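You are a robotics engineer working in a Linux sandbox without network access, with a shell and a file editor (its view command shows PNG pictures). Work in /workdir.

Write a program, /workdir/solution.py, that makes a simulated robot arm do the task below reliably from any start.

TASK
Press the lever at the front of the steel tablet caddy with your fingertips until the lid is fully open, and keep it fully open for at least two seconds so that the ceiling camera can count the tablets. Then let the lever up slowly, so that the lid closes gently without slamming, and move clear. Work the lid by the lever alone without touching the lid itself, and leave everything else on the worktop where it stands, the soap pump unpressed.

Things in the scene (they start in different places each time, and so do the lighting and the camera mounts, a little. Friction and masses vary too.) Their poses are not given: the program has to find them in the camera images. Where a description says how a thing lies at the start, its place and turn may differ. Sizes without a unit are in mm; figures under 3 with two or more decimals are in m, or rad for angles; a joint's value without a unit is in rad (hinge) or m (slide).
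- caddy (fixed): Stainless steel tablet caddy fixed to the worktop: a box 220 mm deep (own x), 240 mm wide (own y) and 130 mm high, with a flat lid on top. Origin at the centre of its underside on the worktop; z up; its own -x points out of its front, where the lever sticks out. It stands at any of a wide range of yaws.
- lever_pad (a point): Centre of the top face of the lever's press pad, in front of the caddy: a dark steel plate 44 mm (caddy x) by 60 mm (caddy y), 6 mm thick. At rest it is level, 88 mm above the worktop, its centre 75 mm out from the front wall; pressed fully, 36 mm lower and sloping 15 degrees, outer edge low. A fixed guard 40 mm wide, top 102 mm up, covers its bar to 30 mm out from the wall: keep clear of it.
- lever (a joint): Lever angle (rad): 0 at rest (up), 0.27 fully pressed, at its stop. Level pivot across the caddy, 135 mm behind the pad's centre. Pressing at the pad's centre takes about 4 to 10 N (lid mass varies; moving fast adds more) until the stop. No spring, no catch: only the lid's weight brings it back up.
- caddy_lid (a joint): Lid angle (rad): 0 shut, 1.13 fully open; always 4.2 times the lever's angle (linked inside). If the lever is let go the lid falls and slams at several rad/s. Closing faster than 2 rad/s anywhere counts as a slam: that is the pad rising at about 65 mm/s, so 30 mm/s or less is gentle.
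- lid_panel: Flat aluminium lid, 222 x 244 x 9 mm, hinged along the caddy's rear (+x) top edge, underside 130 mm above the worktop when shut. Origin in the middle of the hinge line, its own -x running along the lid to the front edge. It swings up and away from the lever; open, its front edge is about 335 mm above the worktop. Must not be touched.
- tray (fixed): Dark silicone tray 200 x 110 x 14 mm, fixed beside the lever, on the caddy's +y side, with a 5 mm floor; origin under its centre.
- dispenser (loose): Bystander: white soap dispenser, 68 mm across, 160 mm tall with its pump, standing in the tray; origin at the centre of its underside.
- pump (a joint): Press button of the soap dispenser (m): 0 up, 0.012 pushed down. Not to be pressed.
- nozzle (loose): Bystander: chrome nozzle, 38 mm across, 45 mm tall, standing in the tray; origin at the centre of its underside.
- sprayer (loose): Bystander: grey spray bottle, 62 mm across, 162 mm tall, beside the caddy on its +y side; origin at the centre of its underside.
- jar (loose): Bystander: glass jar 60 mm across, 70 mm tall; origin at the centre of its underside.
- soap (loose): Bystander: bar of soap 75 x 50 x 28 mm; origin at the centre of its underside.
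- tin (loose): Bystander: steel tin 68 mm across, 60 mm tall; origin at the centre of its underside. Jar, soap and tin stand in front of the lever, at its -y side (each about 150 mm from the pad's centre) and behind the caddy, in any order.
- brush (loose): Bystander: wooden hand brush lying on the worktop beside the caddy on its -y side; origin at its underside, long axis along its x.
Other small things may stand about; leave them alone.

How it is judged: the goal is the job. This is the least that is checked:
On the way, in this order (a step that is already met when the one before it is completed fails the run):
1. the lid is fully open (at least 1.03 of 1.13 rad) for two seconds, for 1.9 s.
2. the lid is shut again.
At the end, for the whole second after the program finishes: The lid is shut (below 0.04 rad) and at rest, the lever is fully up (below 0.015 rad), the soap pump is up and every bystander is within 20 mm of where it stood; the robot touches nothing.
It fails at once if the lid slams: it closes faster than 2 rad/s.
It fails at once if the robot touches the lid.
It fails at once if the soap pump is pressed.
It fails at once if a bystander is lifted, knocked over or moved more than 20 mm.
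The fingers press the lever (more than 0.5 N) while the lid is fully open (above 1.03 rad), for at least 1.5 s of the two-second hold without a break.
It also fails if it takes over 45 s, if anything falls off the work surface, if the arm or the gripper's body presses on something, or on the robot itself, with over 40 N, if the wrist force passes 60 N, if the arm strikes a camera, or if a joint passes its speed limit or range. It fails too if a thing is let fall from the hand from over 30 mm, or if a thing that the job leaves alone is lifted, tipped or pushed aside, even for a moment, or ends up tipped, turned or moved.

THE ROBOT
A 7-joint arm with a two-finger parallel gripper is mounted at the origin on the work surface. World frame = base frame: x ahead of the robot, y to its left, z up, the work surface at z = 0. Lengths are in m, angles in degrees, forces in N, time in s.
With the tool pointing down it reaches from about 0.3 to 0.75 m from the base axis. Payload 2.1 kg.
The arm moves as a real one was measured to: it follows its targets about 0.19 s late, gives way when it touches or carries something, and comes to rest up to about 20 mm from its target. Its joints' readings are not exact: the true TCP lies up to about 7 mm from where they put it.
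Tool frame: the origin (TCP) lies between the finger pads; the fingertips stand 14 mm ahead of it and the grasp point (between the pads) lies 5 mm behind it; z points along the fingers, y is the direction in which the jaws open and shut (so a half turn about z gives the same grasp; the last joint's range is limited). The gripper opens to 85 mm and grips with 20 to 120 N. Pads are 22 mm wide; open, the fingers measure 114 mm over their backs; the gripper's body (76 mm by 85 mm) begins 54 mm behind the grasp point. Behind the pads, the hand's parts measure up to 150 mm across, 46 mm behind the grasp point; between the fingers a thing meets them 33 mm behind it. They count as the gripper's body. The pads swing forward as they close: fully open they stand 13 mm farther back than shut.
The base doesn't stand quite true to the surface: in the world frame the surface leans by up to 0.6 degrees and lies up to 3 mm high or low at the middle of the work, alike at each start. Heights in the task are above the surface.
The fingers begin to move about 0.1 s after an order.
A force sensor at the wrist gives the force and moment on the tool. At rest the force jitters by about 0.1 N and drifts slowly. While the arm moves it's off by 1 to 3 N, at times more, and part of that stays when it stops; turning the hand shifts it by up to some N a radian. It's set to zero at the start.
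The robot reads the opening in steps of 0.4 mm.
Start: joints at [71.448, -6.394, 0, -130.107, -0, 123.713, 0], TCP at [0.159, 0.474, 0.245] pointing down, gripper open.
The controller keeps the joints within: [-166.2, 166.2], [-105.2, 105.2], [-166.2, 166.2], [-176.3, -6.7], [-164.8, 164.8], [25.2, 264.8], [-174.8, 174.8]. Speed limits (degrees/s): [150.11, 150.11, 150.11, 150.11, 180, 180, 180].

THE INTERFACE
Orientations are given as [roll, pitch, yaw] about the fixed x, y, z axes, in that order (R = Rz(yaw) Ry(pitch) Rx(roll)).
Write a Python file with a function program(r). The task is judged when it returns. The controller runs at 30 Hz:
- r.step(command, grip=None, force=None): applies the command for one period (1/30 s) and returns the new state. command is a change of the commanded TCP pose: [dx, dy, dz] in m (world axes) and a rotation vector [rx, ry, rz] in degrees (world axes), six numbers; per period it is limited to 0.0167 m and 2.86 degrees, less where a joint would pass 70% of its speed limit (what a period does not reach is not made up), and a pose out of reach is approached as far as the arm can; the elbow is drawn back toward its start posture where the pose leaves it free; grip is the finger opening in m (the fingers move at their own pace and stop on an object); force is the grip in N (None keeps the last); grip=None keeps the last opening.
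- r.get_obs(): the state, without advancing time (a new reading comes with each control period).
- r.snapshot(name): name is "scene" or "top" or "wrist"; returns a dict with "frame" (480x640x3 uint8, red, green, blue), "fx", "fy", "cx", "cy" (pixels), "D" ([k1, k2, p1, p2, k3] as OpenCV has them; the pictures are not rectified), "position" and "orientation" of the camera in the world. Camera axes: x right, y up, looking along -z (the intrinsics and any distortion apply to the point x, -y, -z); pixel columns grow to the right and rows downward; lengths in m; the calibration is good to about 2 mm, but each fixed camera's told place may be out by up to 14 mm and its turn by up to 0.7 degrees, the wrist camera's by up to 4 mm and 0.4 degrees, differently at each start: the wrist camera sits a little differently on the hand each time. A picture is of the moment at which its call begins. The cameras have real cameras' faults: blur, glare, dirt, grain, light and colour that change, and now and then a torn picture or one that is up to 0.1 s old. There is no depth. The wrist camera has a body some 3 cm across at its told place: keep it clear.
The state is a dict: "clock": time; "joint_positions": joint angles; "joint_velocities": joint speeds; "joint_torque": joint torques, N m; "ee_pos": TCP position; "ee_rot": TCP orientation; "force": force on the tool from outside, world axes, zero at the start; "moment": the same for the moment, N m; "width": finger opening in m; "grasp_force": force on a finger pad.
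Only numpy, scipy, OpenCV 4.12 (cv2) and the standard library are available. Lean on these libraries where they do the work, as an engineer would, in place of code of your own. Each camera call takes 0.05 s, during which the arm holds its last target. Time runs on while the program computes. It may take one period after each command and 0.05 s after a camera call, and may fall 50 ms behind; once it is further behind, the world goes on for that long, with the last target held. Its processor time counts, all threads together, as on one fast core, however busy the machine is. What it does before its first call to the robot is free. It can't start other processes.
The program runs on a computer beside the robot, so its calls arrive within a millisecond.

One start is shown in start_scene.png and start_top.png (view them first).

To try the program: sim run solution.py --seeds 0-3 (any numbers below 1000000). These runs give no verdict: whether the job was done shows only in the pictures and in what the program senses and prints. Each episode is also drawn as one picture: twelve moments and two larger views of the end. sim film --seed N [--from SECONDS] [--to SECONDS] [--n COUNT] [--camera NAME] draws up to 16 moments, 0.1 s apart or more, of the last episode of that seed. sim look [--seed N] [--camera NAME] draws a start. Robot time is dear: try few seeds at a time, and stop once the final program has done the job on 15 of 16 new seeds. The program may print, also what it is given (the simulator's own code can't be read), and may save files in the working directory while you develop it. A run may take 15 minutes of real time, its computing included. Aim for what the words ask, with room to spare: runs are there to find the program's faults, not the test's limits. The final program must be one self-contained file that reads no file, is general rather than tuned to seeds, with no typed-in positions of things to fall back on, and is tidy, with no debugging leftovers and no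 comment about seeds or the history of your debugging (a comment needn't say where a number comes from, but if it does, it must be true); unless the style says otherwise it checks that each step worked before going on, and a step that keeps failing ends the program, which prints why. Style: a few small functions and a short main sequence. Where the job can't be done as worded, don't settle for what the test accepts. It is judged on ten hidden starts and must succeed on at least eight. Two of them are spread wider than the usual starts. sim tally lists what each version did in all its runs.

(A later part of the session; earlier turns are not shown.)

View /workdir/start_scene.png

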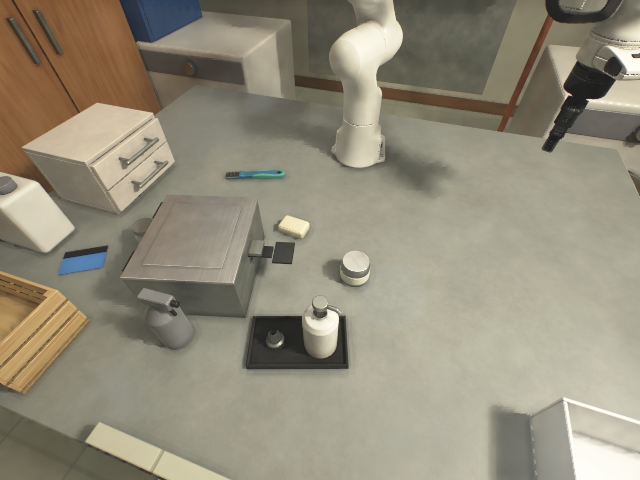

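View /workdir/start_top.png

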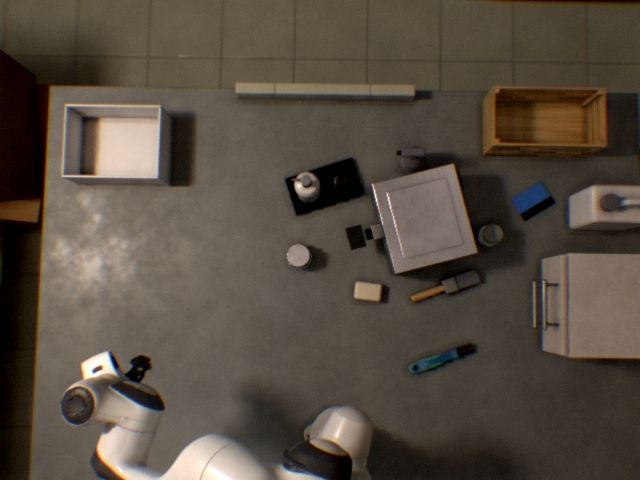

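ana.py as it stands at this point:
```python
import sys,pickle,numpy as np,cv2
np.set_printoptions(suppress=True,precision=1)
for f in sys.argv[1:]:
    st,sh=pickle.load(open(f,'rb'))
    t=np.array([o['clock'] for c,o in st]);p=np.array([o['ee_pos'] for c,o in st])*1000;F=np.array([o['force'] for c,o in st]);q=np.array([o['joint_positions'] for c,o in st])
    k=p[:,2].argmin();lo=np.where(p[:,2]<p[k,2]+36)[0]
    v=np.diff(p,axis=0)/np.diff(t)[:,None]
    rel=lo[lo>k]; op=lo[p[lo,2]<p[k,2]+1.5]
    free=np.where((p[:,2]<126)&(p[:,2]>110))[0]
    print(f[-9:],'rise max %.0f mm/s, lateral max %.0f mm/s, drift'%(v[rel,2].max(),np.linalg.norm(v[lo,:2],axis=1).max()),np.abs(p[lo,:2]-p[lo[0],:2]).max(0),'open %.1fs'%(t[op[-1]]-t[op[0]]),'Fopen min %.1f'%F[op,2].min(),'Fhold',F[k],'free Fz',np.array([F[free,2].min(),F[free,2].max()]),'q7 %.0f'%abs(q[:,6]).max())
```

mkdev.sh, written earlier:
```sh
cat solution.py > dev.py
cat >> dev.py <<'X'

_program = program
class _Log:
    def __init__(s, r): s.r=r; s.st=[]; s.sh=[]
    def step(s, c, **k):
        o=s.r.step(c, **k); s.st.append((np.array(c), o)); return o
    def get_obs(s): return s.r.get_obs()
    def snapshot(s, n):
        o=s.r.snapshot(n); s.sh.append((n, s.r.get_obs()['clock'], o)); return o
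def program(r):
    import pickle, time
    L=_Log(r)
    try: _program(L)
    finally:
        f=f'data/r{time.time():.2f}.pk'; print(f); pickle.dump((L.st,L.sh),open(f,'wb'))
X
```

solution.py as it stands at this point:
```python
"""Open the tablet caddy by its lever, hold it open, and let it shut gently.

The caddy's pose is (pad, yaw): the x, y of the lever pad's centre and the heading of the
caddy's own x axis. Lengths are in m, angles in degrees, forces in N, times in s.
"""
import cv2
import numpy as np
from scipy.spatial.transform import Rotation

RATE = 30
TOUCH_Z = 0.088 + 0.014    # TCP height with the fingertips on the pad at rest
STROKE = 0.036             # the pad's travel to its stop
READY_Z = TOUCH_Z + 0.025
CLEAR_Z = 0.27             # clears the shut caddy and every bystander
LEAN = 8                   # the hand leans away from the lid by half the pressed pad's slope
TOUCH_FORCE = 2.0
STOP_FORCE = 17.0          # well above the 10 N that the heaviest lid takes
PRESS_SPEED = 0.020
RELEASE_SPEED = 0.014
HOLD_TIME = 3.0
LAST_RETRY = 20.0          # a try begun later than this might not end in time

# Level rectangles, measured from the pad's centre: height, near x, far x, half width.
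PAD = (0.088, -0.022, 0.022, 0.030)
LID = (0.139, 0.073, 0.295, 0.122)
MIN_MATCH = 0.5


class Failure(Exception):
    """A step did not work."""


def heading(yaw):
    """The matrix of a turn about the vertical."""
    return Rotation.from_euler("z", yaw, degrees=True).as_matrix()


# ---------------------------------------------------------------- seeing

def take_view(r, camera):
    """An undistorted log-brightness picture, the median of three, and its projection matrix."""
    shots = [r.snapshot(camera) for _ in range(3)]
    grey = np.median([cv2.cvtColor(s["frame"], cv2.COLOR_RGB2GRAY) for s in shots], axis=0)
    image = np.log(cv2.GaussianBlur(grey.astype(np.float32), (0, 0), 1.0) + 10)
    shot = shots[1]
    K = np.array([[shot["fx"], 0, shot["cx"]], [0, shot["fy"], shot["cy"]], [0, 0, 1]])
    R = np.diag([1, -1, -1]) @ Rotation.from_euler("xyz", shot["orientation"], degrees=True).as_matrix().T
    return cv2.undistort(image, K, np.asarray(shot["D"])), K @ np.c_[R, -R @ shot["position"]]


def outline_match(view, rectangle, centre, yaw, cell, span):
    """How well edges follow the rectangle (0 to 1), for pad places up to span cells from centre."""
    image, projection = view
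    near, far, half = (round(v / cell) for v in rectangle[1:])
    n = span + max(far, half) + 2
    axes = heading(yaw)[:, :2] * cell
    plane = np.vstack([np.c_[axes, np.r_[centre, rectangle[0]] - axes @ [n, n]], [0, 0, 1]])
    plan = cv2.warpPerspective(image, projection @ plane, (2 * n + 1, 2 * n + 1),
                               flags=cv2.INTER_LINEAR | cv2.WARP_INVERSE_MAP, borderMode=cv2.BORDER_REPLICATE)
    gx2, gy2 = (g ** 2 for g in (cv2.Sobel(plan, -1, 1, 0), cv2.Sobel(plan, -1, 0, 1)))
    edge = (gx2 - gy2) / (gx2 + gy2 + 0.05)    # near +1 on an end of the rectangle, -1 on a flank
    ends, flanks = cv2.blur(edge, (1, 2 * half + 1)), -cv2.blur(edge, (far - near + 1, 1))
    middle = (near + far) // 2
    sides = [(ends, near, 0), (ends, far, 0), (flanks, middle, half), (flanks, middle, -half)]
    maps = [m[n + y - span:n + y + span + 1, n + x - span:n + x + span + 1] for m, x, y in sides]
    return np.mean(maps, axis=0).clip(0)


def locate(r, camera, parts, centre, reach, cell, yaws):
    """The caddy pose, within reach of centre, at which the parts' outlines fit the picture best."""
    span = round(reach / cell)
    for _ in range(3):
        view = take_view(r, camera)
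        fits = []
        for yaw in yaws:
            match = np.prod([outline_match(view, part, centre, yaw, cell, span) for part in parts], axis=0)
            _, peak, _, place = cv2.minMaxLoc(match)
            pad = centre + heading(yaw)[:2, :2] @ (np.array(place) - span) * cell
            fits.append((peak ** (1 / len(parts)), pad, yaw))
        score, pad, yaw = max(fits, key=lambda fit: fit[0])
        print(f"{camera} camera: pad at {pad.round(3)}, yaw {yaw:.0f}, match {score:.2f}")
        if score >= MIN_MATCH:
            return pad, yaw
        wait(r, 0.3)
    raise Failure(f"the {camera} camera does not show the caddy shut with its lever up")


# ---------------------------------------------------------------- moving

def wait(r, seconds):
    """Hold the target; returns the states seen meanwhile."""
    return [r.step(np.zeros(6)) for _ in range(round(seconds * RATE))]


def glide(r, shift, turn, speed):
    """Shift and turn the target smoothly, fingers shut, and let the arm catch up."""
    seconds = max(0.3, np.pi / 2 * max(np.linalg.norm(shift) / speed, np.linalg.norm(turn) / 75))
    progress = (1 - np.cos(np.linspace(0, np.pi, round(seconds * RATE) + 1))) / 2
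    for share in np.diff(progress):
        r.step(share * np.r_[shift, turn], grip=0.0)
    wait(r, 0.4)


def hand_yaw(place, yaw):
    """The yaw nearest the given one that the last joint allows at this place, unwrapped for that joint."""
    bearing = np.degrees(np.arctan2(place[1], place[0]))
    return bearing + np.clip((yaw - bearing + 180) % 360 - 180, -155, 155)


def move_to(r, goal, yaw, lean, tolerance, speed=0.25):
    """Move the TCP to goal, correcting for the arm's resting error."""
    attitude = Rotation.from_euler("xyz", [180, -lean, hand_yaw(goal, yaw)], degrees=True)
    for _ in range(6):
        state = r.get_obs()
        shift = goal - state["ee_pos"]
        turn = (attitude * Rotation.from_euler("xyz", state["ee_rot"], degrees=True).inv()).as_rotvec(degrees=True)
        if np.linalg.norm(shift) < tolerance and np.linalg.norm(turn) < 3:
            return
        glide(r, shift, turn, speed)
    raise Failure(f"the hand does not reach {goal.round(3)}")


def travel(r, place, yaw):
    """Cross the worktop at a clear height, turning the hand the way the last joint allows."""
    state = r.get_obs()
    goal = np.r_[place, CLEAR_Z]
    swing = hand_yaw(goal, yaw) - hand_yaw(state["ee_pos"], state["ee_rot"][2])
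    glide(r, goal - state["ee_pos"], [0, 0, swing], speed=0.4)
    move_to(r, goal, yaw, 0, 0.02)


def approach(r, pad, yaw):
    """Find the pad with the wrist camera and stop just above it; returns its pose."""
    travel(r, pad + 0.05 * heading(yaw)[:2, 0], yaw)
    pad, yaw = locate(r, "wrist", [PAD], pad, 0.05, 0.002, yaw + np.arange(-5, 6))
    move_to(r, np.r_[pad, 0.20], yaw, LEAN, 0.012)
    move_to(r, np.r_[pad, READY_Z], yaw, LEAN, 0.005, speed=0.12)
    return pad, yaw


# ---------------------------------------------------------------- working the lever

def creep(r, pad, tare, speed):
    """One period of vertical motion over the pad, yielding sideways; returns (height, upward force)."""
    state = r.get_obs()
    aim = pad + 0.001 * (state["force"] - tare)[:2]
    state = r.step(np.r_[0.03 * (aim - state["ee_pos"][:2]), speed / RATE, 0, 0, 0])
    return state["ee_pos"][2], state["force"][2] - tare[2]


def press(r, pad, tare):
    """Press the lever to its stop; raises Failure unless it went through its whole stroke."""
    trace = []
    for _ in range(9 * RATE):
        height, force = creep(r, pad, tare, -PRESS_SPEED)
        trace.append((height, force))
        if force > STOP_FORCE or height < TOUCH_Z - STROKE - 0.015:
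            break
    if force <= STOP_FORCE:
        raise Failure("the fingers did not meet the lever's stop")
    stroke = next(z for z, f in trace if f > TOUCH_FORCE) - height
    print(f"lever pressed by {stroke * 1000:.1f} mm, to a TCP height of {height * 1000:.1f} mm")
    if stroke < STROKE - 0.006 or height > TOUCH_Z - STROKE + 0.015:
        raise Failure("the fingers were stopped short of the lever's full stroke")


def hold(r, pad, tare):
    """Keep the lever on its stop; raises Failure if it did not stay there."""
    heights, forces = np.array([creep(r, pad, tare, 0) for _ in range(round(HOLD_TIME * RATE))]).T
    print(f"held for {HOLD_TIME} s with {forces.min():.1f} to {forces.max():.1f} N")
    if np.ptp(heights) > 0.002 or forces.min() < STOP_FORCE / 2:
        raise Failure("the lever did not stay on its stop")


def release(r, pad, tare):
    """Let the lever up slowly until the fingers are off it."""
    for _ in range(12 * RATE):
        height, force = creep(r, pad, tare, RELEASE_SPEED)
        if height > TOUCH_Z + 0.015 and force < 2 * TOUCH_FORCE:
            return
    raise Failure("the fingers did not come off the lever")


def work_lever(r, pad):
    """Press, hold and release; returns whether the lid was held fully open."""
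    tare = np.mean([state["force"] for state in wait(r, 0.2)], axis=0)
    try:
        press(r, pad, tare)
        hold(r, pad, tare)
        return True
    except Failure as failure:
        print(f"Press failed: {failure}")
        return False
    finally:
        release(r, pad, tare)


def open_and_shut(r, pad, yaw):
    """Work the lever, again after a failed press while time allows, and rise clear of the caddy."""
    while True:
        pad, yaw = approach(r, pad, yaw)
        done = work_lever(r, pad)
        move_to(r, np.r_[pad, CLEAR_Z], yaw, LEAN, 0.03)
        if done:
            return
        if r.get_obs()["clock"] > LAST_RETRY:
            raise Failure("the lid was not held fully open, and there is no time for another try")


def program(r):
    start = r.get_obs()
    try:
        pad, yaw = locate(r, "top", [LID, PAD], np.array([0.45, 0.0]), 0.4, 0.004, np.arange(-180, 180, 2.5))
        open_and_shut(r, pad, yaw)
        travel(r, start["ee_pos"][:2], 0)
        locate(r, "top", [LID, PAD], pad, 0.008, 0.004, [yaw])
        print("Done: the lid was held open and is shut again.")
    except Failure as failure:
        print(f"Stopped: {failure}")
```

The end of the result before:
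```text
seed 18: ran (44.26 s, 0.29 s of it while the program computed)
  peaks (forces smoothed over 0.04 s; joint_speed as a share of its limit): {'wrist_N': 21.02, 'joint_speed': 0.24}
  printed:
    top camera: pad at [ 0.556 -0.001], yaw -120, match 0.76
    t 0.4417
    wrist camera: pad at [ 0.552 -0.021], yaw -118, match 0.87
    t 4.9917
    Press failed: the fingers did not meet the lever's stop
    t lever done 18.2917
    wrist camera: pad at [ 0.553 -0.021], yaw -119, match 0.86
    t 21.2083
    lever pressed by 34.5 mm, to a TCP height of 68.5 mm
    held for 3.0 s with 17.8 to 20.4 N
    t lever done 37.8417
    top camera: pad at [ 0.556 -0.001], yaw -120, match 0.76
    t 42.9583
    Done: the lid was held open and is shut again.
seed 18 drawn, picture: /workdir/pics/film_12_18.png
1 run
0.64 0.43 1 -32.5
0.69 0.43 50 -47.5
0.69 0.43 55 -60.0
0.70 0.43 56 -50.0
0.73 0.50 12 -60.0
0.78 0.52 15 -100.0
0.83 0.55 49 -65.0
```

```bash
cd /workdir; sim run solution.py --seeds 1000-1007 | grep -v 'printed:'
```

```text
seed 1000: ran (26.86 s, 0.28 s of it while the program computed)
  peaks (forces smoothed over 0.04 s; joint_speed as a share of its limit): {'wrist_N': 20.08, 'joint_speed': 0.24}
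    top camera: pad at [ 0.553 -0.017], yaw -95, match 0.83
    wrist camera: pad at [ 0.544 -0.037], yaw -93, match 0.87
    lever pressed by 34.9 mm, to a TCP height of 67.9 mm
    held for 3.0 s with 17.6 to 19.6 N
    top camera: pad at [ 0.553 -0.017], yaw -95, match 0.83
    Done: the lid was held open and is shut again.
seed 1001: ran (26.79 s, 0.38 s of it while the program computed)
  peaks (forces smoothed over 0.04 s; joint_speed as a share of its limit): {'wrist_N': 23.93, 'joint_speed': 0.33}
    top camera: pad at [ 0.411 -0.146], yaw -52, match 0.75
    wrist camera: pad at [ 0.415 -0.148], yaw -50, match 0.88
    lever pressed by 34.9 mm, to a TCP height of 65.7 mm
    held for 3.0 s with 17.4 to 22.6 N
    top camera: pad at [ 0.411 -0.146], yaw -52, match 0.75
    Done: the lid was held open and is shut again.
seed 1002: ran (24.81 s, 0.36 s of it while the program computed)
  peaks (forces smoothed over 0.04 s; joint_speed as a share of its limit): {'wrist_N': 12.46, 'joint_speed': 0.23}
    top camera: pad at [0.506 0.007], yaw -75, match 0.78
    wrist camera: pad at [0.501 0.012], yaw -75, match 0.88
    lever pressed by 34.5 mm, to a TCP height of 67.8 mm
    held for 3.0 s with 10.7 to 11.9 N
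    top camera: pad at [0.505 0.011], yaw -75, match 0.78
    Done: the lid was held open and is shut again.
seed 1003: ran (26.57 s, 0.26 s of it while the program computed)
  peaks (forces smoothed over 0.04 s; joint_speed as a share of its limit): {'wrist_N': 19.03, 'joint_speed': 0.26}
    top camera: pad at [ 0.537 -0.065], yaw -72, match 0.80
    wrist camera: pad at [ 0.531 -0.086], yaw -70, match 0.86
    lever pressed by 34.4 mm, to a TCP height of 68.2 mm
    held for 3.0 s with 15.5 to 18.0 N
    top camera: pad at [ 0.537 -0.065], yaw -72, match 0.80
    Done: the lid was held open and is shut again.
seed 1004: ran (26.68 s, 0.37 s of it while the program computed)
  peaks (forces smoothed over 0.04 s; joint_speed as a share of its limit): {'wrist_N': 19.73, 'joint_speed': 0.27}
    top camera: pad at [ 0.518 -0.11 ], yaw -80, match 0.80
    wrist camera: pad at [ 0.525 -0.106], yaw -77, match 0.88
    lever pressed by 34.2 mm, to a TCP height of 68.1 mm
    held for 3.0 s with 16.9 to 19.3 N
    top camera: pad at [ 0.518 -0.11 ], yaw -80, match 0.80
    Done: the lid was held open and is shut again.
seed 1005: ran (25.23 s, 0.35 s of it while the program computed)
  peaks (forces smoothed over 0.04 s; joint_speed as a share of its limit): {'wrist_N': 21.26, 'joint_speed': 0.25}
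    top camera: pad at [0.409 0.206], yaw -58, match 0.79
    wrist camera: pad at [0.429 0.216], yaw -54, match 0.88
    lever pressed by 35.7 mm, to a TCP height of 66.4 mm
    held for 3.0 s with 18.1 to 20.6 N
    top camera: pad at [0.409 0.206], yaw -58, match 0.79
    Done: the lid was held open and is shut again.
seed 1006: ran (27.67 s, 0.32 s of it while the program computed)
  peaks (forces smoothed over 0.04 s; joint_speed as a share of its limit): {'wrist_N': 20.36, 'joint_speed': 0.24}
    top camera: pad at [0.52  0.051], yaw -110, match 0.79
    wrist camera: pad at [0.52  0.047], yaw -109, match 0.89
    lever pressed by 36.1 mm, to a TCP height of 66.5 mm
    held for 3.0 s with 17.8 to 20.2 N
    top camera: pad at [0.52  0.051], yaw -110, match 0.79
    Done: the lid was held open and is shut again.
seed 1007: ran (26.24 s, 0.36 s of it while the program computed)
  peaks (forces smoothed over 0.04 s; joint_speed as a share of its limit): {'wrist_N': 21.01, 'joint_speed': 0.25}
    top camera: pad at [0.448 0.167], yaw -72, match 0.75
    wrist camera: pad at [0.463 0.172], yaw -72, match 0.87
    lever pressed by 35.4 mm, to a TCP height of 67.0 mm
    held for 3.0 s with 18.4 to 20.6 N
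    top camera: pad at [0.448 0.167], yaw -72, match 0.74
    Done: the lid was held open and is shut again.
seed 1000 drawn, picture: /workdir/pics/film_20_1000.png
seed 1001 drawn, picture: /workdir/pics/film_20_1001.png
seed 1002 drawn, picture: /workdir/pics/film_20_1002.png
seed 1003 drawn, picture: /workdir/pics/film_20_1003.png
seed 1004 drawn, picture: /workdir/pics/film_20_1004.png
seed 1005 drawn, picture: /workdir/pics/film_20_1005.png
seed 1006 drawn, picture: /workdir/pics/film_20_1006.png
seed 1007 drawn, picture: /workdir/pics/film_20_1007.png
8 run
```

```bash
cd /workdir; sh mkdev.sh; sim run dev.py --seeds 1002 | tail -7; python3 - <<'E'
import pickle,glob,numpy as np
from scipy.ndimage import median_filter
np.set_printoptions(suppress=True,precision=1,linewidth=200)
for f in sorted(glob.glob('data/r*.pk')):
    st,_=pickle.load(open(f,'rb'))
    F=np.array([o['force'][2] for c,o in st]);z=np.array([o['ee_pos'][2] for c,o in st])*1e3
    d=F-median_filter(F,5);k=abs(d).argmax();print(f,d[k].round(1),z[k].round(1))
i=np.where(z<106)[0][0]
print(np.c_[z,F][i:i+90].T)
E
python3 ana.py $(ls data/r*.pk | tail -1)
```

```text
    lever pressed by 34.5 mm, to a TCP height of 67.8 mm
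    held for 3.0 s with 10.9 to 12.5 N
    top camera: pad at [0.505 0.011], yaw -75, match 0.78
    Done: the lid was held open and is shut again.
    data/r1799214519.16.pk
seed 1002 drawn, picture: /workdir/pics/film_21_1002.png
1 run
data/r1799213964.46.pk 5.9 68.5
data/r1799214131.15.pk 4.2 101.3
data/r1799214132.25.pk 2.6 68.2
data/r1799214132.28.pk 3.9 103.1
data/r1799214134.38.pk 6.2 69.7
data/r1799214220.56.pk 3.4 67.2
data/r1799214251.63.pk 2.8 101.0
data/r1799214283.30.pk 4.7 101.6
data/r1799214317.29.pk 6.4 69.0
data/r1799214519.16.pk 6.1 67.8
[[105.6 104.9 104.2 103.6 102.9 102.3 102.1 102.1 102.1 102.1 102.1 102.1 102.1 102.  101.9 101.8 101.6 101.5 101.2 100.9 100.6 100.2  99.7  99.2  98.6  98.   97.4  96.7  96.   95.4  94.6  93.9
   93.2  92.5  91.8  91.1  90.3  89.6  88.9  88.2  87.5  86.8  86.1  85.4  84.7  84.   83.3  82.6  82.   81.3  80.7  80.1  79.5  78.8  78.2  77.5  76.8  76.2  75.5  74.8  74.   73.3  72.6  71.8
   71.   70.2  69.3  68.4  67.8  67.9  67.9  67.9  67.9  67.9  67.9  67.9  67.9  67.9  67.9  67.9  67.9  67.9  67.9  67.9  67.9  67.9  67.9  67.9  67.9  67.9]
 [  0.1  -0.3  -0.1  -0.4   0.2   6.2   2.3   5.7   5.4   5.5   6.    5.2   5.9   5.6   6.    5.7   5.6   5.9   5.9   6.    6.2   6.3   6.2   6.1   5.7   6.    5.9   6.2   5.9   6.1   6.    5.5
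    5.7   6.2   6.3   5.5   5.8   5.6   5.4   5.5   5.4   5.5   5.2   5.    5.    5.1   5.5   6.1   6.1   5.4   5.9   5.6   5.4   5.5   5.3   5.3   4.8   4.5   4.5   5.    4.6   4.4   3.6   3.7
    4.1   4.    3.7   3.2  17.8  12.6  11.7  11.5  11.4  11.6  11.3  11.4  11.2  11.   11.3  11.6  11.4  11.4  11.4  11.3  11.3  11.6  11.5  11.5  11.4  11.2]]
519.16.pk rise max 18 mm/s, lateral max 12 mm/s, drift [3.3 4.4] open 4.4s Fopen min 1.8 Fhold [-0.5 -1.3  1.9] free Fz [-1.3  0.8] q7 93
```

```bash
cd /workdir; python3 - <<'E'
s=open('solution.py').read()
old=s[s.index('        height, force = creep(r, pad, tare, -PRESS_SPEED)'):s.index('        raise Failure("the fingers did not meet')]
new='''        trace.append(creep(r, pad, tare, -PRESS_SPEED))
        height, force = np.median(trace[-3:], axis=0)    # the median ignores the jolt of a contact
        if force > STOP_FORCE or height < TOUCH_Z - STROKE - 0.015:
            break
    if force <= STOP_FORCE:
'''
s=s.replace(old,new)
open('solution.py','w').write(s)
E
sim run solution.py --seeds 2000-2007 | grep -v -e 'printed:'; sim run solution.py --seeds 2008-2015 | grep -v -e 'printed:'
```

```text
seed 2000: ran (26.21 s, 0.36 s of it while the program computed)
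  peaks (forces smoothed over 0.04 s; joint_speed as a share of its limit): {'wrist_N': 22.21, 'joint_speed': 0.26}
    top camera: pad at [0.434 0.004], yaw -60, match 0.73
    wrist camera: pad at [ 0.433 -0.01 ], yaw -59, match 0.78
    lever pressed by 35.0 mm, to a TCP height of 66.1 mm
    held for 3.0 s with 17.4 to 21.9 N
    top camera: pad at [0.434 0.004], yaw -60, match 0.74
    Done: the lid was held open and is shut again.
seed 2001: ran (26.59 s, 0.38 s of it while the program computed)
  peaks (forces smoothed over 0.04 s; joint_speed as a share of its limit): {'wrist_N': 24.26, 'joint_speed': 0.33}
    top camera: pad at [ 0.438 -0.08 ], yaw -35, match 0.71
    wrist camera: pad at [ 0.438 -0.104], yaw -35, match 0.86
    lever pressed by 34.6 mm, to a TCP height of 66.6 mm
    held for 3.0 s with 17.8 to 23.1 N
    top camera: pad at [ 0.435 -0.077], yaw -35, match 0.75
    Done: the lid was held open and is shut again.
seed 2002: ran (28.07 s, 0.33 s of it while the program computed)
  peaks (forces smoothed over 0.04 s; joint_speed as a share of its limit): {'wrist_N': 21.44, 'joint_speed': 0.26}
    top camera: pad at [0.578 0.111], yaw -112, match 0.79
    wrist camera: pad at [0.578 0.088], yaw -112, match 0.88
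    lever pressed by 35.5 mm, to a TCP height of 68.1 mm
    held for 3.0 s with 18.1 to 21.3 N
    top camera: pad at [0.578 0.111], yaw -112, match 0.78
    Done: the lid was held open and is shut again.
seed 2003: ran (25.46 s, 0.38 s of it while the program computed)
  peaks (forces smoothed over 0.04 s; joint_speed as a share of its limit): {'wrist_N': 23.56, 'joint_speed': 0.25}
    top camera: pad at [0.427 0.059], yaw -50, match 0.80
    wrist camera: pad at [0.437 0.038], yaw -48, match 0.87
    lever pressed by 35.3 mm, to a TCP height of 66.2 mm
    held for 3.0 s with 18.8 to 23.0 N
    top camera: pad at [0.427 0.059], yaw -50, match 0.80
    Done: the lid was held open and is shut again.
seed 2004: ran (25.79 s, 0.38 s of it while the program computed)
  peaks (forces smoothed over 0.04 s; joint_speed as a share of its limit): {'wrist_N': 19.91, 'joint_speed': 0.23}
    top camera: pad at [0.509 0.068], yaw -68, match 0.81
    wrist camera: pad at [0.51  0.051], yaw -66, match 0.82
    lever pressed by 35.1 mm, to a TCP height of 67.3 mm
    held for 3.0 s with 16.7 to 19.1 N
    top camera: pad at [0.509 0.068], yaw -68, match 0.82
    Done: the lid was held open and is shut again.
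seed 2005: ran (26.35 s, 0.37 s of it while the program computed)
  peaks (forces smoothed over 0.04 s; joint_speed as a share of its limit): {'wrist_N': 24.06, 'joint_speed': 0.29}
    top camera: pad at [ 0.435 -0.052], yaw -52, match 0.78
    wrist camera: pad at [ 0.437 -0.065], yaw -52, match 0.89
    lever pressed by 36.1 mm, to a TCP height of 65.0 mm
    held for 3.0 s with 18.0 to 22.8 N
    top camera: pad at [ 0.435 -0.052], yaw -52, match 0.78
    Done: the lid was held open and is shut again.
seed 2006: ran (25.82 s, 0.3 s of it while the program computed)
  peaks (forces smoothed over 0.04 s; joint_speed as a share of its limit): {'wrist_N': 21.51, 'joint_speed': 0.23}
    top camera: pad at [0.498 0.14 ], yaw -58, match 0.82
    wrist camera: pad at [0.481 0.13 ], yaw -56, match 0.88
    lever pressed by 34.5 mm, to a TCP height of 67.7 mm
    held for 3.0 s with 17.9 to 20.6 N
    top camera: pad at [0.498 0.14 ], yaw -58, match 0.82
    Done: the lid was held open and is shut again.
seed 2007: ran (26.39 s, 0.28 s of it while the program computed)
  peaks (forces smoothed over 0.04 s; joint_speed as a share of its limit): {'wrist_N': 21.07, 'joint_speed': 0.26}
    top camera: pad at [ 0.434 -0.002], yaw -82, match 0.83
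    wrist camera: pad at [ 0.438 -0.016], yaw -82, match 0.87
    lever pressed by 34.3 mm, to a TCP height of 66.6 mm
    held for 3.0 s with 17.2 to 20.3 N
    top camera: pad at [ 0.434 -0.002], yaw -82, match 0.83
    Done: the lid was held open and is shut again.
seed 2000 drawn, picture: /workdir/pics/film_29_2000.png
seed 2001 drawn, picture: /workdir/pics/film_29_2001.png
seed 2002 drawn, picture: /workdir/pics/film_29_2002.png
seed 2003 drawn, picture: /workdir/pics/film_29_2003.png
seed 2004 drawn, picture: /workdir/pics/film_29_2004.png
seed 2005 drawn, picture: /workdir/pics/film_29_2005.png
seed 2006 drawn, picture: /workdir/pics/film_29_2006.png
seed 2007 drawn, picture: /workdir/pics/film_29_2007.png
8 run
seed 2008: ran (27.62 s, 0.38 s of it while the program computed)
  peaks (forces smoothed over 0.04 s; joint_speed as a share of its limit): {'wrist_N': 20.3, 'joint_speed': 0.23}
    top camera: pad at [ 0.576 -0.023], yaw -95, match 0.82
    wrist camera: pad at [ 0.582 -0.029], yaw -93, match 0.88
    lever pressed by 33.9 mm, to a TCP height of 69.5 mm
    held for 3.0 s with 18.2 to 19.9 N
    top camera: pad at [ 0.576 -0.023], yaw -95, match 0.82
    Done: the lid was held open and is shut again.
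seed 2009: ran (26.47 s, 0.36 s of it while the program computed)
  peaks (forces smoothed over 0.04 s; joint_speed as a share of its limit): {'wrist_N': 19.95, 'joint_speed': 0.22}
    top camera: pad at [0.511 0.092], yaw -80, match 0.83
    wrist camera: pad at [0.527 0.062], yaw -79, match 0.88
    lever pressed by 33.9 mm, to a TCP height of 68.9 mm
    held for 3.0 s with 17.2 to 19.6 N
    top camera: pad at [0.511 0.092], yaw -80, match 0.83
    Done: the lid was held open and is shut again.
seed 2010: ran (26.64 s, 0.36 s of it while the program computed)
  peaks (forces smoothed over 0.04 s; joint_speed as a share of its limit): {'wrist_N': 21.75, 'joint_speed': 0.26}
    top camera: pad at [ 0.422 -0.002], yaw -78, match 0.66
    wrist camera: pad at [ 0.443 -0.022], yaw -78, match 0.71
    lever pressed by 34.8 mm, to a TCP height of 66.5 mm
    held for 3.0 s with 17.6 to 21.0 N
    top camera: pad at [ 0.422 -0.002], yaw -78, match 0.68
    Done: the lid was held open and is shut again.
seed 2011: ran (27.42 s, 0.28 s of it while the program computed)
  peaks (forces smoothed over 0.04 s; joint_speed as a share of its limit): {'wrist_N': 19.53, 'joint_speed': 0.24}
    top camera: pad at [ 0.573 -0.07 ], yaw -85, match 0.78
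    wrist camera: pad at [ 0.575 -0.071], yaw -85, match 0.88
    lever pressed by 35.5 mm, to a TCP height of 67.8 mm
    held for 3.0 s with 17.1 to 19.1 N
    top camera: pad at [ 0.573 -0.07 ], yaw -85, match 0.79
    Done: the lid was held open and is shut again.
seed 2012: ran (27.37 s, 0.38 s of it while the program computed)
  peaks (forces smoothed over 0.04 s; joint_speed as a share of its limit): {'wrist_N': 19.49, 'joint_speed': 0.26}
    top camera: pad at [ 0.507 -0.077], yaw -95, match 0.77
    wrist camera: pad at [ 0.517 -0.082], yaw -95, match 0.87
    lever pressed by 35.0 mm, to a TCP height of 67.4 mm
    held for 3.0 s with 16.8 to 19.0 N
    top camera: pad at [ 0.507 -0.077], yaw -95, match 0.77
    Done: the lid was held open and is shut again.
seed 2013: ran (26.26 s, 0.34 s of it while the program computed)
  peaks (forces smoothed over 0.04 s; joint_speed as a share of its limit): {'wrist_N': 20.78, 'joint_speed': 0.26}
    top camera: pad at [ 0.466 -0.018], yaw -58, match 0.75
    wrist camera: pad at [ 0.468 -0.017], yaw -56, match 0.87
    lever pressed by 36.0 mm, to a TCP height of 65.8 mm
    held for 3.0 s with 16.5 to 19.9 N
    top camera: pad at [ 0.466 -0.018], yaw -58, match 0.75
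    Done: the lid was held open and is shut again.
seed 2014: ran (25.91 s, 0.33 s of it while the program computed)
  peaks (forces smoothed over 0.04 s; joint_speed as a share of its limit): {'wrist_N': 20.87, 'joint_speed': 0.23}
    top camera: pad at [0.46  0.084], yaw -78, match 0.80
    wrist camera: pad at [0.469 0.088], yaw -78, match 0.85
    lever pressed by 34.9 mm, to a TCP height of 67.1 mm
    held for 3.0 s with 18.3 to 20.4 N
    top camera: pad at [0.46  0.084], yaw -78, match 0.80
    Done: the lid was held open and is shut again.
seed 2015: ran (26.7 s, 0.32 s of it while the program computed)
  peaks (forces smoothed over 0.04 s; joint_speed as a share of its limit): {'wrist_N': 24.4, 'joint_speed': 0.35}
    top camera: pad at [ 0.436 -0.096], yaw -32, match 0.71
    wrist camera: pad at [ 0.427 -0.111], yaw -30, match 0.75
    lever pressed by 35.1 mm, to a TCP height of 66.0 mm
    held for 3.0 s with 17.8 to 23.4 N
    top camera: pad at [ 0.436 -0.096], yaw -32, match 0.70
    Done: the lid was held open and is shut again.
seed 2008 drawn, picture: /workdir/pics/film_37_2008.png
seed 2009 drawn, picture: /workdir/pics/film_37_2009.png
seed 2010 drawn, picture: /workdir/pics/film_37_2010.png
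seed 2011 drawn, picture: /workdir/pics/film_37_2011.png
seed 2012 drawn, picture: /workdir/pics/film_37_2012.png
seed 2013 drawn, picture: /workdir/pics/film_37_2013.png
seed 2014 drawn, picture: /workdir/pics/film_37_2014.png
seed 2015 drawn, picture: /workdir/pics/film_37_2015.png
8 run
```

```bash
cd /workdir; python3 - <<'E'
import cv2,glob,numpy as np
rows=[]
for s in range(2000,2016):
    I=cv2.imread(glob.glob(f'pics/film_*_{s}.png')[0]);T=lambda k:I[k//4*225:k//4*225+225,k%4*300:k%4*300+300]
    rows.append(np.hstack([T(0),T(6),T(11)]))
for k in range(2):
    r=rows[8*k:8*k+8];cv2.imwrite(f'm{k}.png',np.hstack([np.vstack(r[:4]),np.vstack(r[4:])]))
E
sim film --seed 2015 --camera top --from 12 --to 22 --n 8; cp $(ls -t pics/part*|head -1) m2.png; sim tally; cat solution.py
```

View /workdir/m0.png

View /workdir/m1.png

View /workdir/m2.png

```text
picture: /workdir/pics/part_3_2015.png
version 1, cap.py: 2 runs, on seeds 1-2; peak wrist force 0 N, highest fall 0 mm, largest shift of a thing to be left alone 0 mm
version 2, dev.py: 1 runs, on seeds 11; peak wrist force 19 N, highest fall 0 mm, largest shift of a thing to be left alone 0 mm
version 3, dev.py: 8 runs, on seeds 0-3,18,50,55-56; peak wrist force 24 N, highest fall 0 mm, largest shift of a thing to be left alone 0 mm
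version 4, inj.py: 1 runs, on seeds 18; peak wrist force 21 N, highest fall 0 mm, largest shift of a thing to be left alone 0 mm
version 5, solution.py: 8 runs, on seeds 1000-1007; peak wrist force 24 N, highest fall 0 mm, largest shift of a thing to be left alone 0 mm
version 6, dev.py: 1 runs, on seeds 1002; peak wrist force 12 N, highest fall 0 mm, largest shift of a thing to be left alone 0 mm
version 7, solution.py as it stands: 16 runs, on seeds 2000-2015; peak wrist force 24 N, highest fall 0 mm, largest shift of a thing to be left alone 0 mm
"""Open the tablet caddy by its lever, hold it open, and let it shut gently.

The caddy's pose is (pad, yaw): the x, y of the lever pad's centre and the heading of the
caddy's own x axis. Lengths are in m, angles in degrees, forces in N, times in s.
"""
import cv2
import numpy as np
from scipy.spatial.transform import Rotation

RATE = 30
TOUCH_Z = 0.088 + 0.014    # TCP height with the fingertips on the pad at rest
STROKE = 0.036             # the pad's travel to its stop
READY_Z = TOUCH_Z + 0.025
CLEAR_Z = 0.27             # clears the shut caddy and every bystander
LEAN = 8                   # the hand leans away from the lid by half the pressed pad's slope
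TOUCH_FORCE = 2.0
STOP_FORCE = 17.0          # well above the 10 N that the heaviest lid takes
PRESS_SPEED = 0.020
RELEASE_SPEED = 0.014
HOLD_TIME = 3.0
LAST_RETRY = 20.0          # a try begun later than this might not end in time

# Level rectangles, measured from the pad's centre: height, near x, far x, half width.
PAD = (0.088, -0.022, 0.022, 0.030)
LID = (0.139, 0.073, 0.295, 0.122)
MIN_MATCH = 0.5


class Failure(Exception):
    """A step did not work."""


def heading(yaw):
    """The matrix of a turn about the vertical."""
    return Rotation.from_euler("z", yaw, degrees=True).as_matrix()


# ---------------------------------------------------------------- seeing

def take_view(r, camera):
    """An undistorted log-brightness picture, the median of three, and its projection matrix."""
    shots = [r.snapshot(camera) for _ in range(3)]
    grey = np.median([cv2.cvtColor(s["frame"], cv2.COLOR_RGB2GRAY) for s in shots], axis=0)
    image = np.log(cv2.GaussianBlur(grey.astype(np.float32), (0, 0), 1.0) + 10)
    shot = shots[1]
    K = np.array([[shot["fx"], 0, shot["cx"]], [0, shot["fy"], shot["cy"]], [0, 0, 1]])
    R = np.diag([1, -1, -1]) @ Rotation.from_euler("xyz", shot["orientation"], degrees=True).as_matrix().T
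    return cv2.undistort(image, K, np.asarray(shot["D"])), K @ np.c_[R, -R @ shot["position"]]


def outline_match(view, rectangle, centre, yaw, cell, span):
    """How well edges follow the rectangle (0 to 1), for pad places up to span cells from centre."""
    image, projection = view
    near, far, half = (round(v / cell) for v in rectangle[1:])
    n = span + max(far, half) + 2
    axes = heading(yaw)[:, :2] * cell
    plane = np.vstack([np.c_[axes, np.r_[centre, rectangle[0]] - axes @ [n, n]], [0, 0, 1]])
    plan = cv2.warpPerspective(image, projection @ plane, (2 * n + 1, 2 * n + 1),
                               flags=cv2.INTER_LINEAR | cv2.WARP_INVERSE_MAP, borderMode=cv2.BORDER_REPLICATE)
    gx2, gy2 = (g ** 2 for g in (cv2.Sobel(plan, -1, 1, 0), cv2.Sobel(plan, -1, 0, 1)))
    edge = (gx2 - gy2) / (gx2 + gy2 + 0.05)    # near +1 on an end of the rectangle, -1 on a flank
    ends, flanks = cv2.blur(edge, (1, 2 * half + 1)), -cv2.blur(edge, (far - near + 1, 1))
    middle = (near + far) // 2
    sides = [(ends, near, 0), (ends, far, 0), (flanks, middle, half), (flanks, middle, -half)]
    maps = [m[n + y - span:n + y + span + 1, n + x - span:n + x + span + 1] for m, x, y in sides]
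    return np.mean(maps, axis=0).clip(0)


def locate(r, camera, parts, centre, reach, cell, yaws):
    """The caddy pose, within reach of centre, at which the parts' outlines fit the picture best."""
    span = round(reach / cell)
    for _ in range(3):
        view = take_view(r, camera)
        fits = []
        for yaw in yaws:
            match = np.prod([outline_match(view, part, centre, yaw, cell, span) for part in parts], axis=0)
            _, peak, _, place = cv2.minMaxLoc(match)
            pad = centre + heading(yaw)[:2, :2] @ (np.array(place) - span) * cell
            fits.append((peak ** (1 / len(parts)), pad, yaw))
        score, pad, yaw = max(fits, key=lambda fit: fit[0])
        print(f"{camera} camera: pad at {pad.round(3)}, yaw {yaw:.0f}, match {score:.2f}")
        if score >= MIN_MATCH:
            return pad, yaw
        wait(r, 0.3)
    raise Failure(f"the {camera} camera does not show the caddy shut with its lever up")


# ---------------------------------------------------------------- moving

def wait(r, seconds):
    """Hold the target; returns the states seen meanwhile."""
    return [r.step(np.zeros(6)) for _ in range(round(seconds * RATE))]


def glide(r, shift, turn, speed):
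    """Shift and turn the target smoothly, fingers shut, and let the arm catch up."""
    seconds = max(0.3, np.pi / 2 * max(np.linalg.norm(shift) / speed, np.linalg.norm(turn) / 75))
    progress = (1 - np.cos(np.linspace(0, np.pi, round(seconds * RATE) + 1))) / 2
    for share in np.diff(progress):
        r.step(share * np.r_[shift, turn], grip=0.0)
    wait(r, 0.4)


def hand_yaw(place, yaw):
    """The yaw nearest the given one that the last joint allows at this place, unwrapped for that joint."""
    bearing = np.degrees(np.arctan2(place[1], place[0]))
    return bearing + np.clip((yaw - bearing + 180) % 360 - 180, -155, 155)


def move_to(r, goal, yaw, lean, tolerance, speed=0.25):
    """Move the TCP to goal, correcting for the arm's resting error."""
    attitude = Rotation.from_euler("xyz", [180, -lean, hand_yaw(goal, yaw)], degrees=True)
    for _ in range(6):
        state = r.get_obs()
        shift = goal - state["ee_pos"]
        turn = (attitude * Rotation.from_euler("xyz", state["ee_rot"], degrees=True).inv()).as_rotvec(degrees=True)
        if np.linalg.norm(shift) < tolerance and np.linalg.norm(turn) < 3:
            return
        glide(r, shift, turn, speed)
    raise Failure(f"the hand does not reach {goal.round(3)}")


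def travel(r, place, yaw):
    """Cross the worktop at a clear height, turning the hand the way the last joint allows."""
    state = r.get_obs()
    goal = np.r_[place, CLEAR_Z]
    swing = hand_yaw(goal, yaw) - hand_yaw(state["ee_pos"], state["ee_rot"][2])
    glide(r, goal - state["ee_pos"], [0, 0, swing], speed=0.4)
    move_to(r, goal, yaw, 0, 0.02)


def approach(r, pad, yaw):
    """Find the pad with the wrist camera and stop just above it; returns its pose."""
    travel(r, pad + 0.05 * heading(yaw)[:2, 0], yaw)
    pad, yaw = locate(r, "wrist", [PAD], pad, 0.05, 0.002, yaw + np.arange(-5, 6))
    move_to(r, np.r_[pad, 0.20], yaw, LEAN, 0.012)
    move_to(r, np.r_[pad, READY_Z], yaw, LEAN, 0.005, speed=0.12)
    return pad, yaw


# ---------------------------------------------------------------- working the lever

def creep(r, pad, tare, speed):
    """One period of vertical motion over the pad, yielding sideways; returns (height, upward force)."""
    state = r.get_obs()
    aim = pad + 0.001 * (state["force"] - tare)[:2]
    state = r.step(np.r_[0.03 * (aim - state["ee_pos"][:2]), speed / RATE, 0, 0, 0])
    return state["ee_pos"][2], state["force"][2] - tare[2]


def press(r, pad, tare):
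    """Press the lever to its stop; raises Failure unless it went through its whole stroke."""
    trace = []
    for _ in range(9 * RATE):
        trace.append(creep(r, pad, tare, -PRESS_SPEED))
        height, force = np.median(trace[-3:], axis=0)    # the median ignores the jolt of a contact
        if force > STOP_FORCE or height < TOUCH_Z - STROKE - 0.015:
            break
    if force <= STOP_FORCE:
        raise Failure("the fingers did not meet the lever's stop")
    stroke = next(z for z, f in trace if f > TOUCH_FORCE) - height
    print(f"lever pressed by {stroke * 1000:.1f} mm, to a TCP height of {height * 1000:.1f} mm")
    if stroke < STROKE - 0.006 or height > TOUCH_Z - STROKE + 0.015:
        raise Failure("the fingers were stopped short of the lever's full stroke")


def hold(r, pad, tare):
    """Keep the lever on its stop; raises Failure if it did not stay there."""
    heights, forces = np.array([creep(r, pad, tare, 0) for _ in range(round(HOLD_TIME * RATE))]).T
    print(f"held for {HOLD_TIME} s with {forces.min():.1f} to {forces.max():.1f} N")
    if np.ptp(heights) > 0.002 or forces.min() < STOP_FORCE / 2:
        raise Failure("the lever did not stay on its stop")


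def release(r, pad, tare):
    """Let the lever up slowly until the fingers are off it."""
    for _ in range(12 * RATE):
        height, force = creep(r, pad, tare, RELEASE_SPEED)
        if height > TOUCH_Z + 0.015 and force < 2 * TOUCH_FORCE:
            return
    raise Failure("the fingers did not come off the lever")


def work_lever(r, pad):
    """Press, hold and release; returns whether the lid was held fully open."""
    tare = np.mean([state["force"] for state in wait(r, 0.2)], axis=0)
    try:
        press(r, pad, tare)
        hold(r, pad, tare)
        return True
    except Failure as failure:
        print(f"Press failed: {failure}")
        return False
    finally:
        release(r, pad, tare)


def open_and_shut(r, pad, yaw):
    """Work the lever, again after a failed press while time allows, and rise clear of the caddy."""
    while True:
        pad, yaw = approach(r, pad, yaw)
        done = work_lever(r, pad)
        move_to(r, np.r_[pad, CLEAR_Z], yaw, LEAN, 0.03)
        if done:
            return
        if r.get_obs()["clock"] > LAST_RETRY:
            raise Failure("the lid was not held fully open, and there is no time for another try")


def program(r):
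    start = r.get_obs()
    try:
        pad, yaw = locate(r, "top", [LID, PAD], np.array([0.45, 0.0]), 0.4, 0.004, np.arange(-180, 180, 2.5))
        open_and_shut(r, pad, yaw)
        travel(r, start["ee_pos"][:2], 0)
        locate(r, "top", [LID, PAD], pad, 0.008, 0.004, [yaw])
        print("Done: the lid was held open and is shut again.")
    except Failure as failure:
        print(f"Stopped: {failure}")
```

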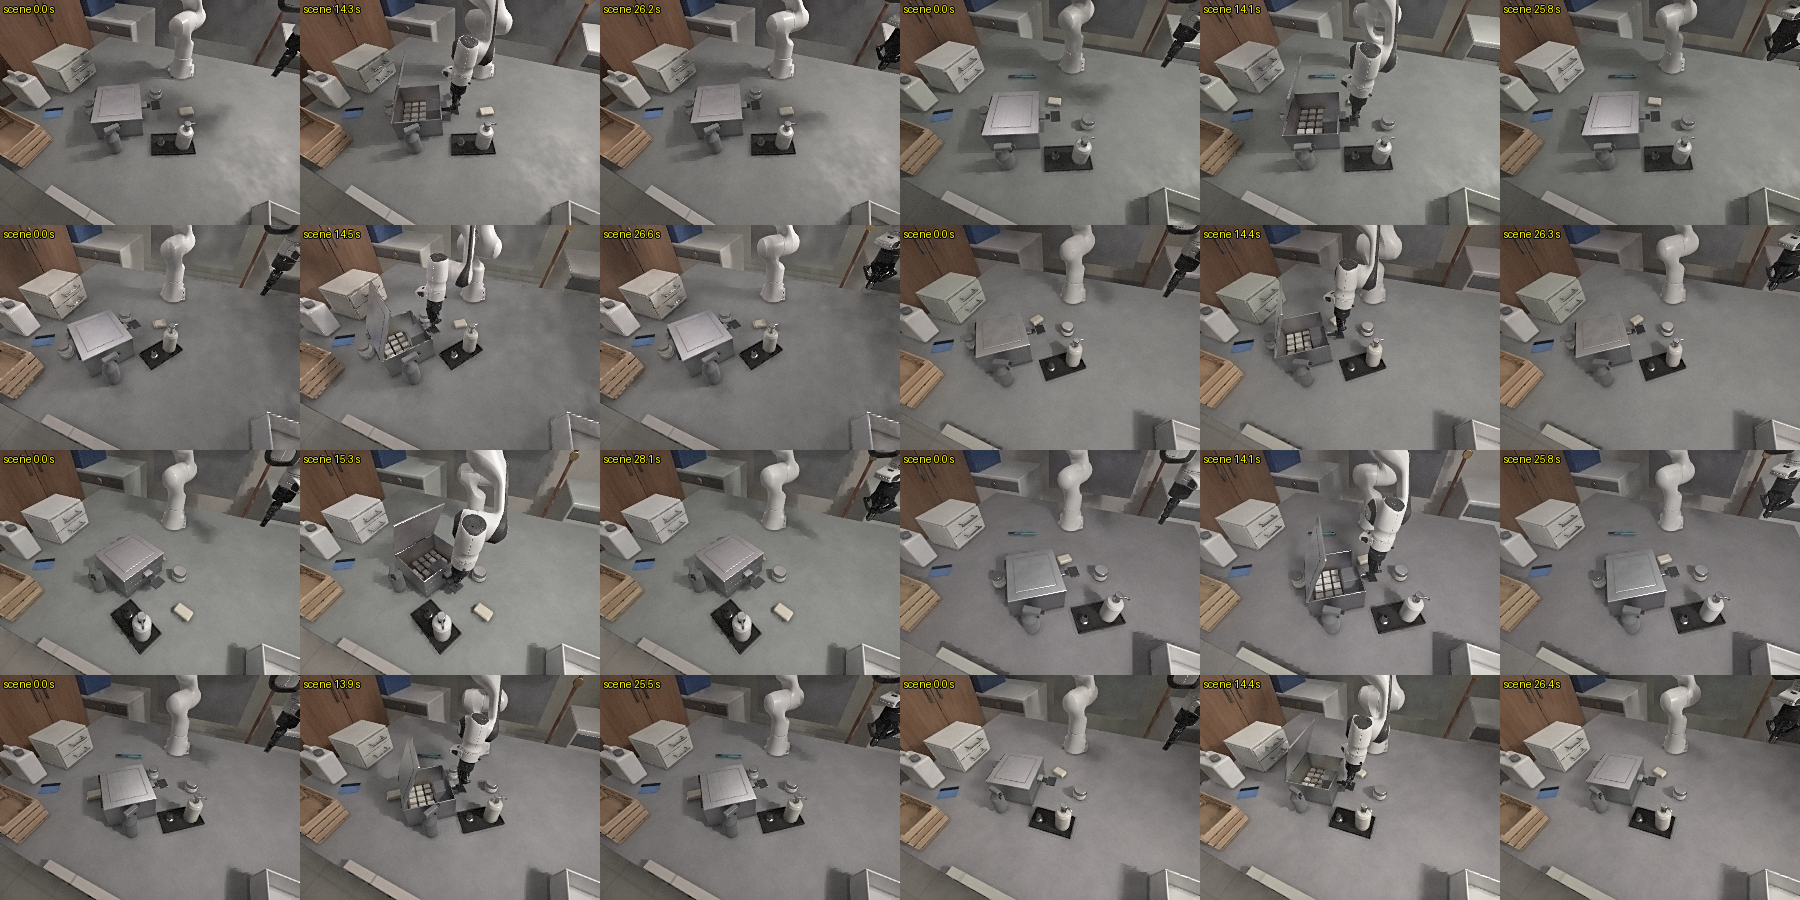

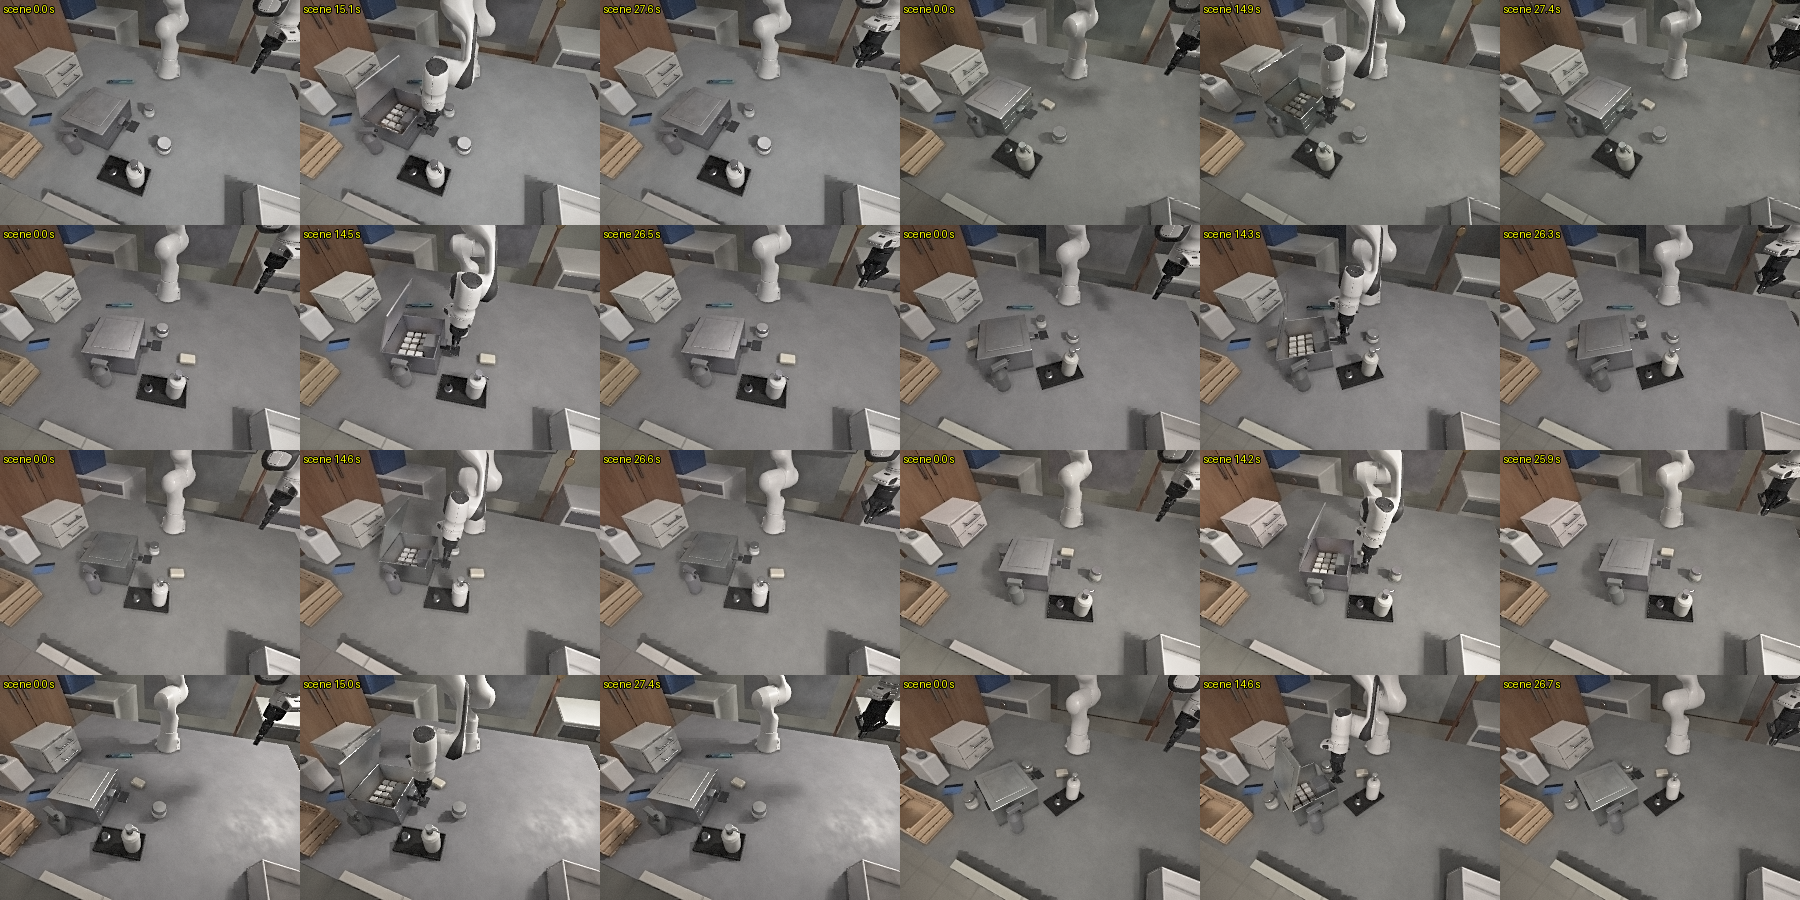

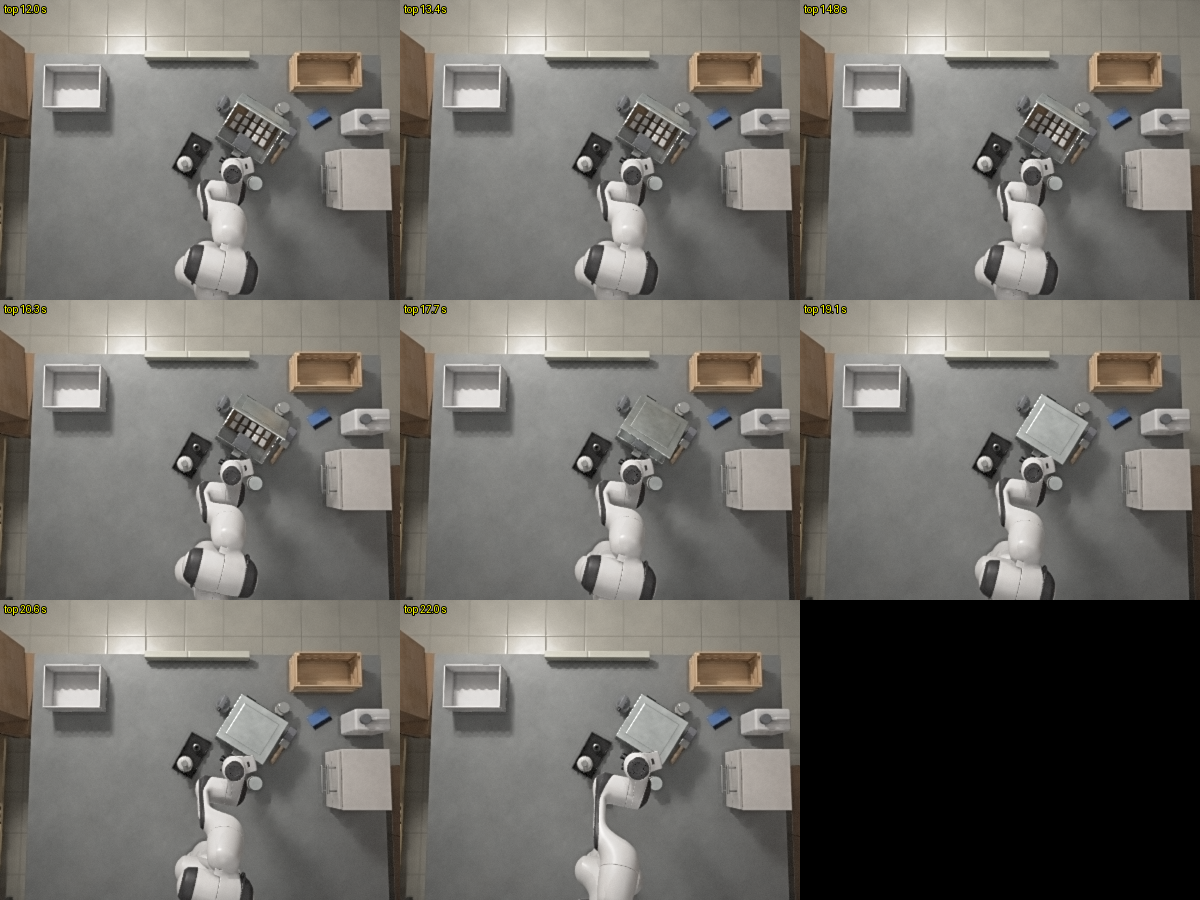

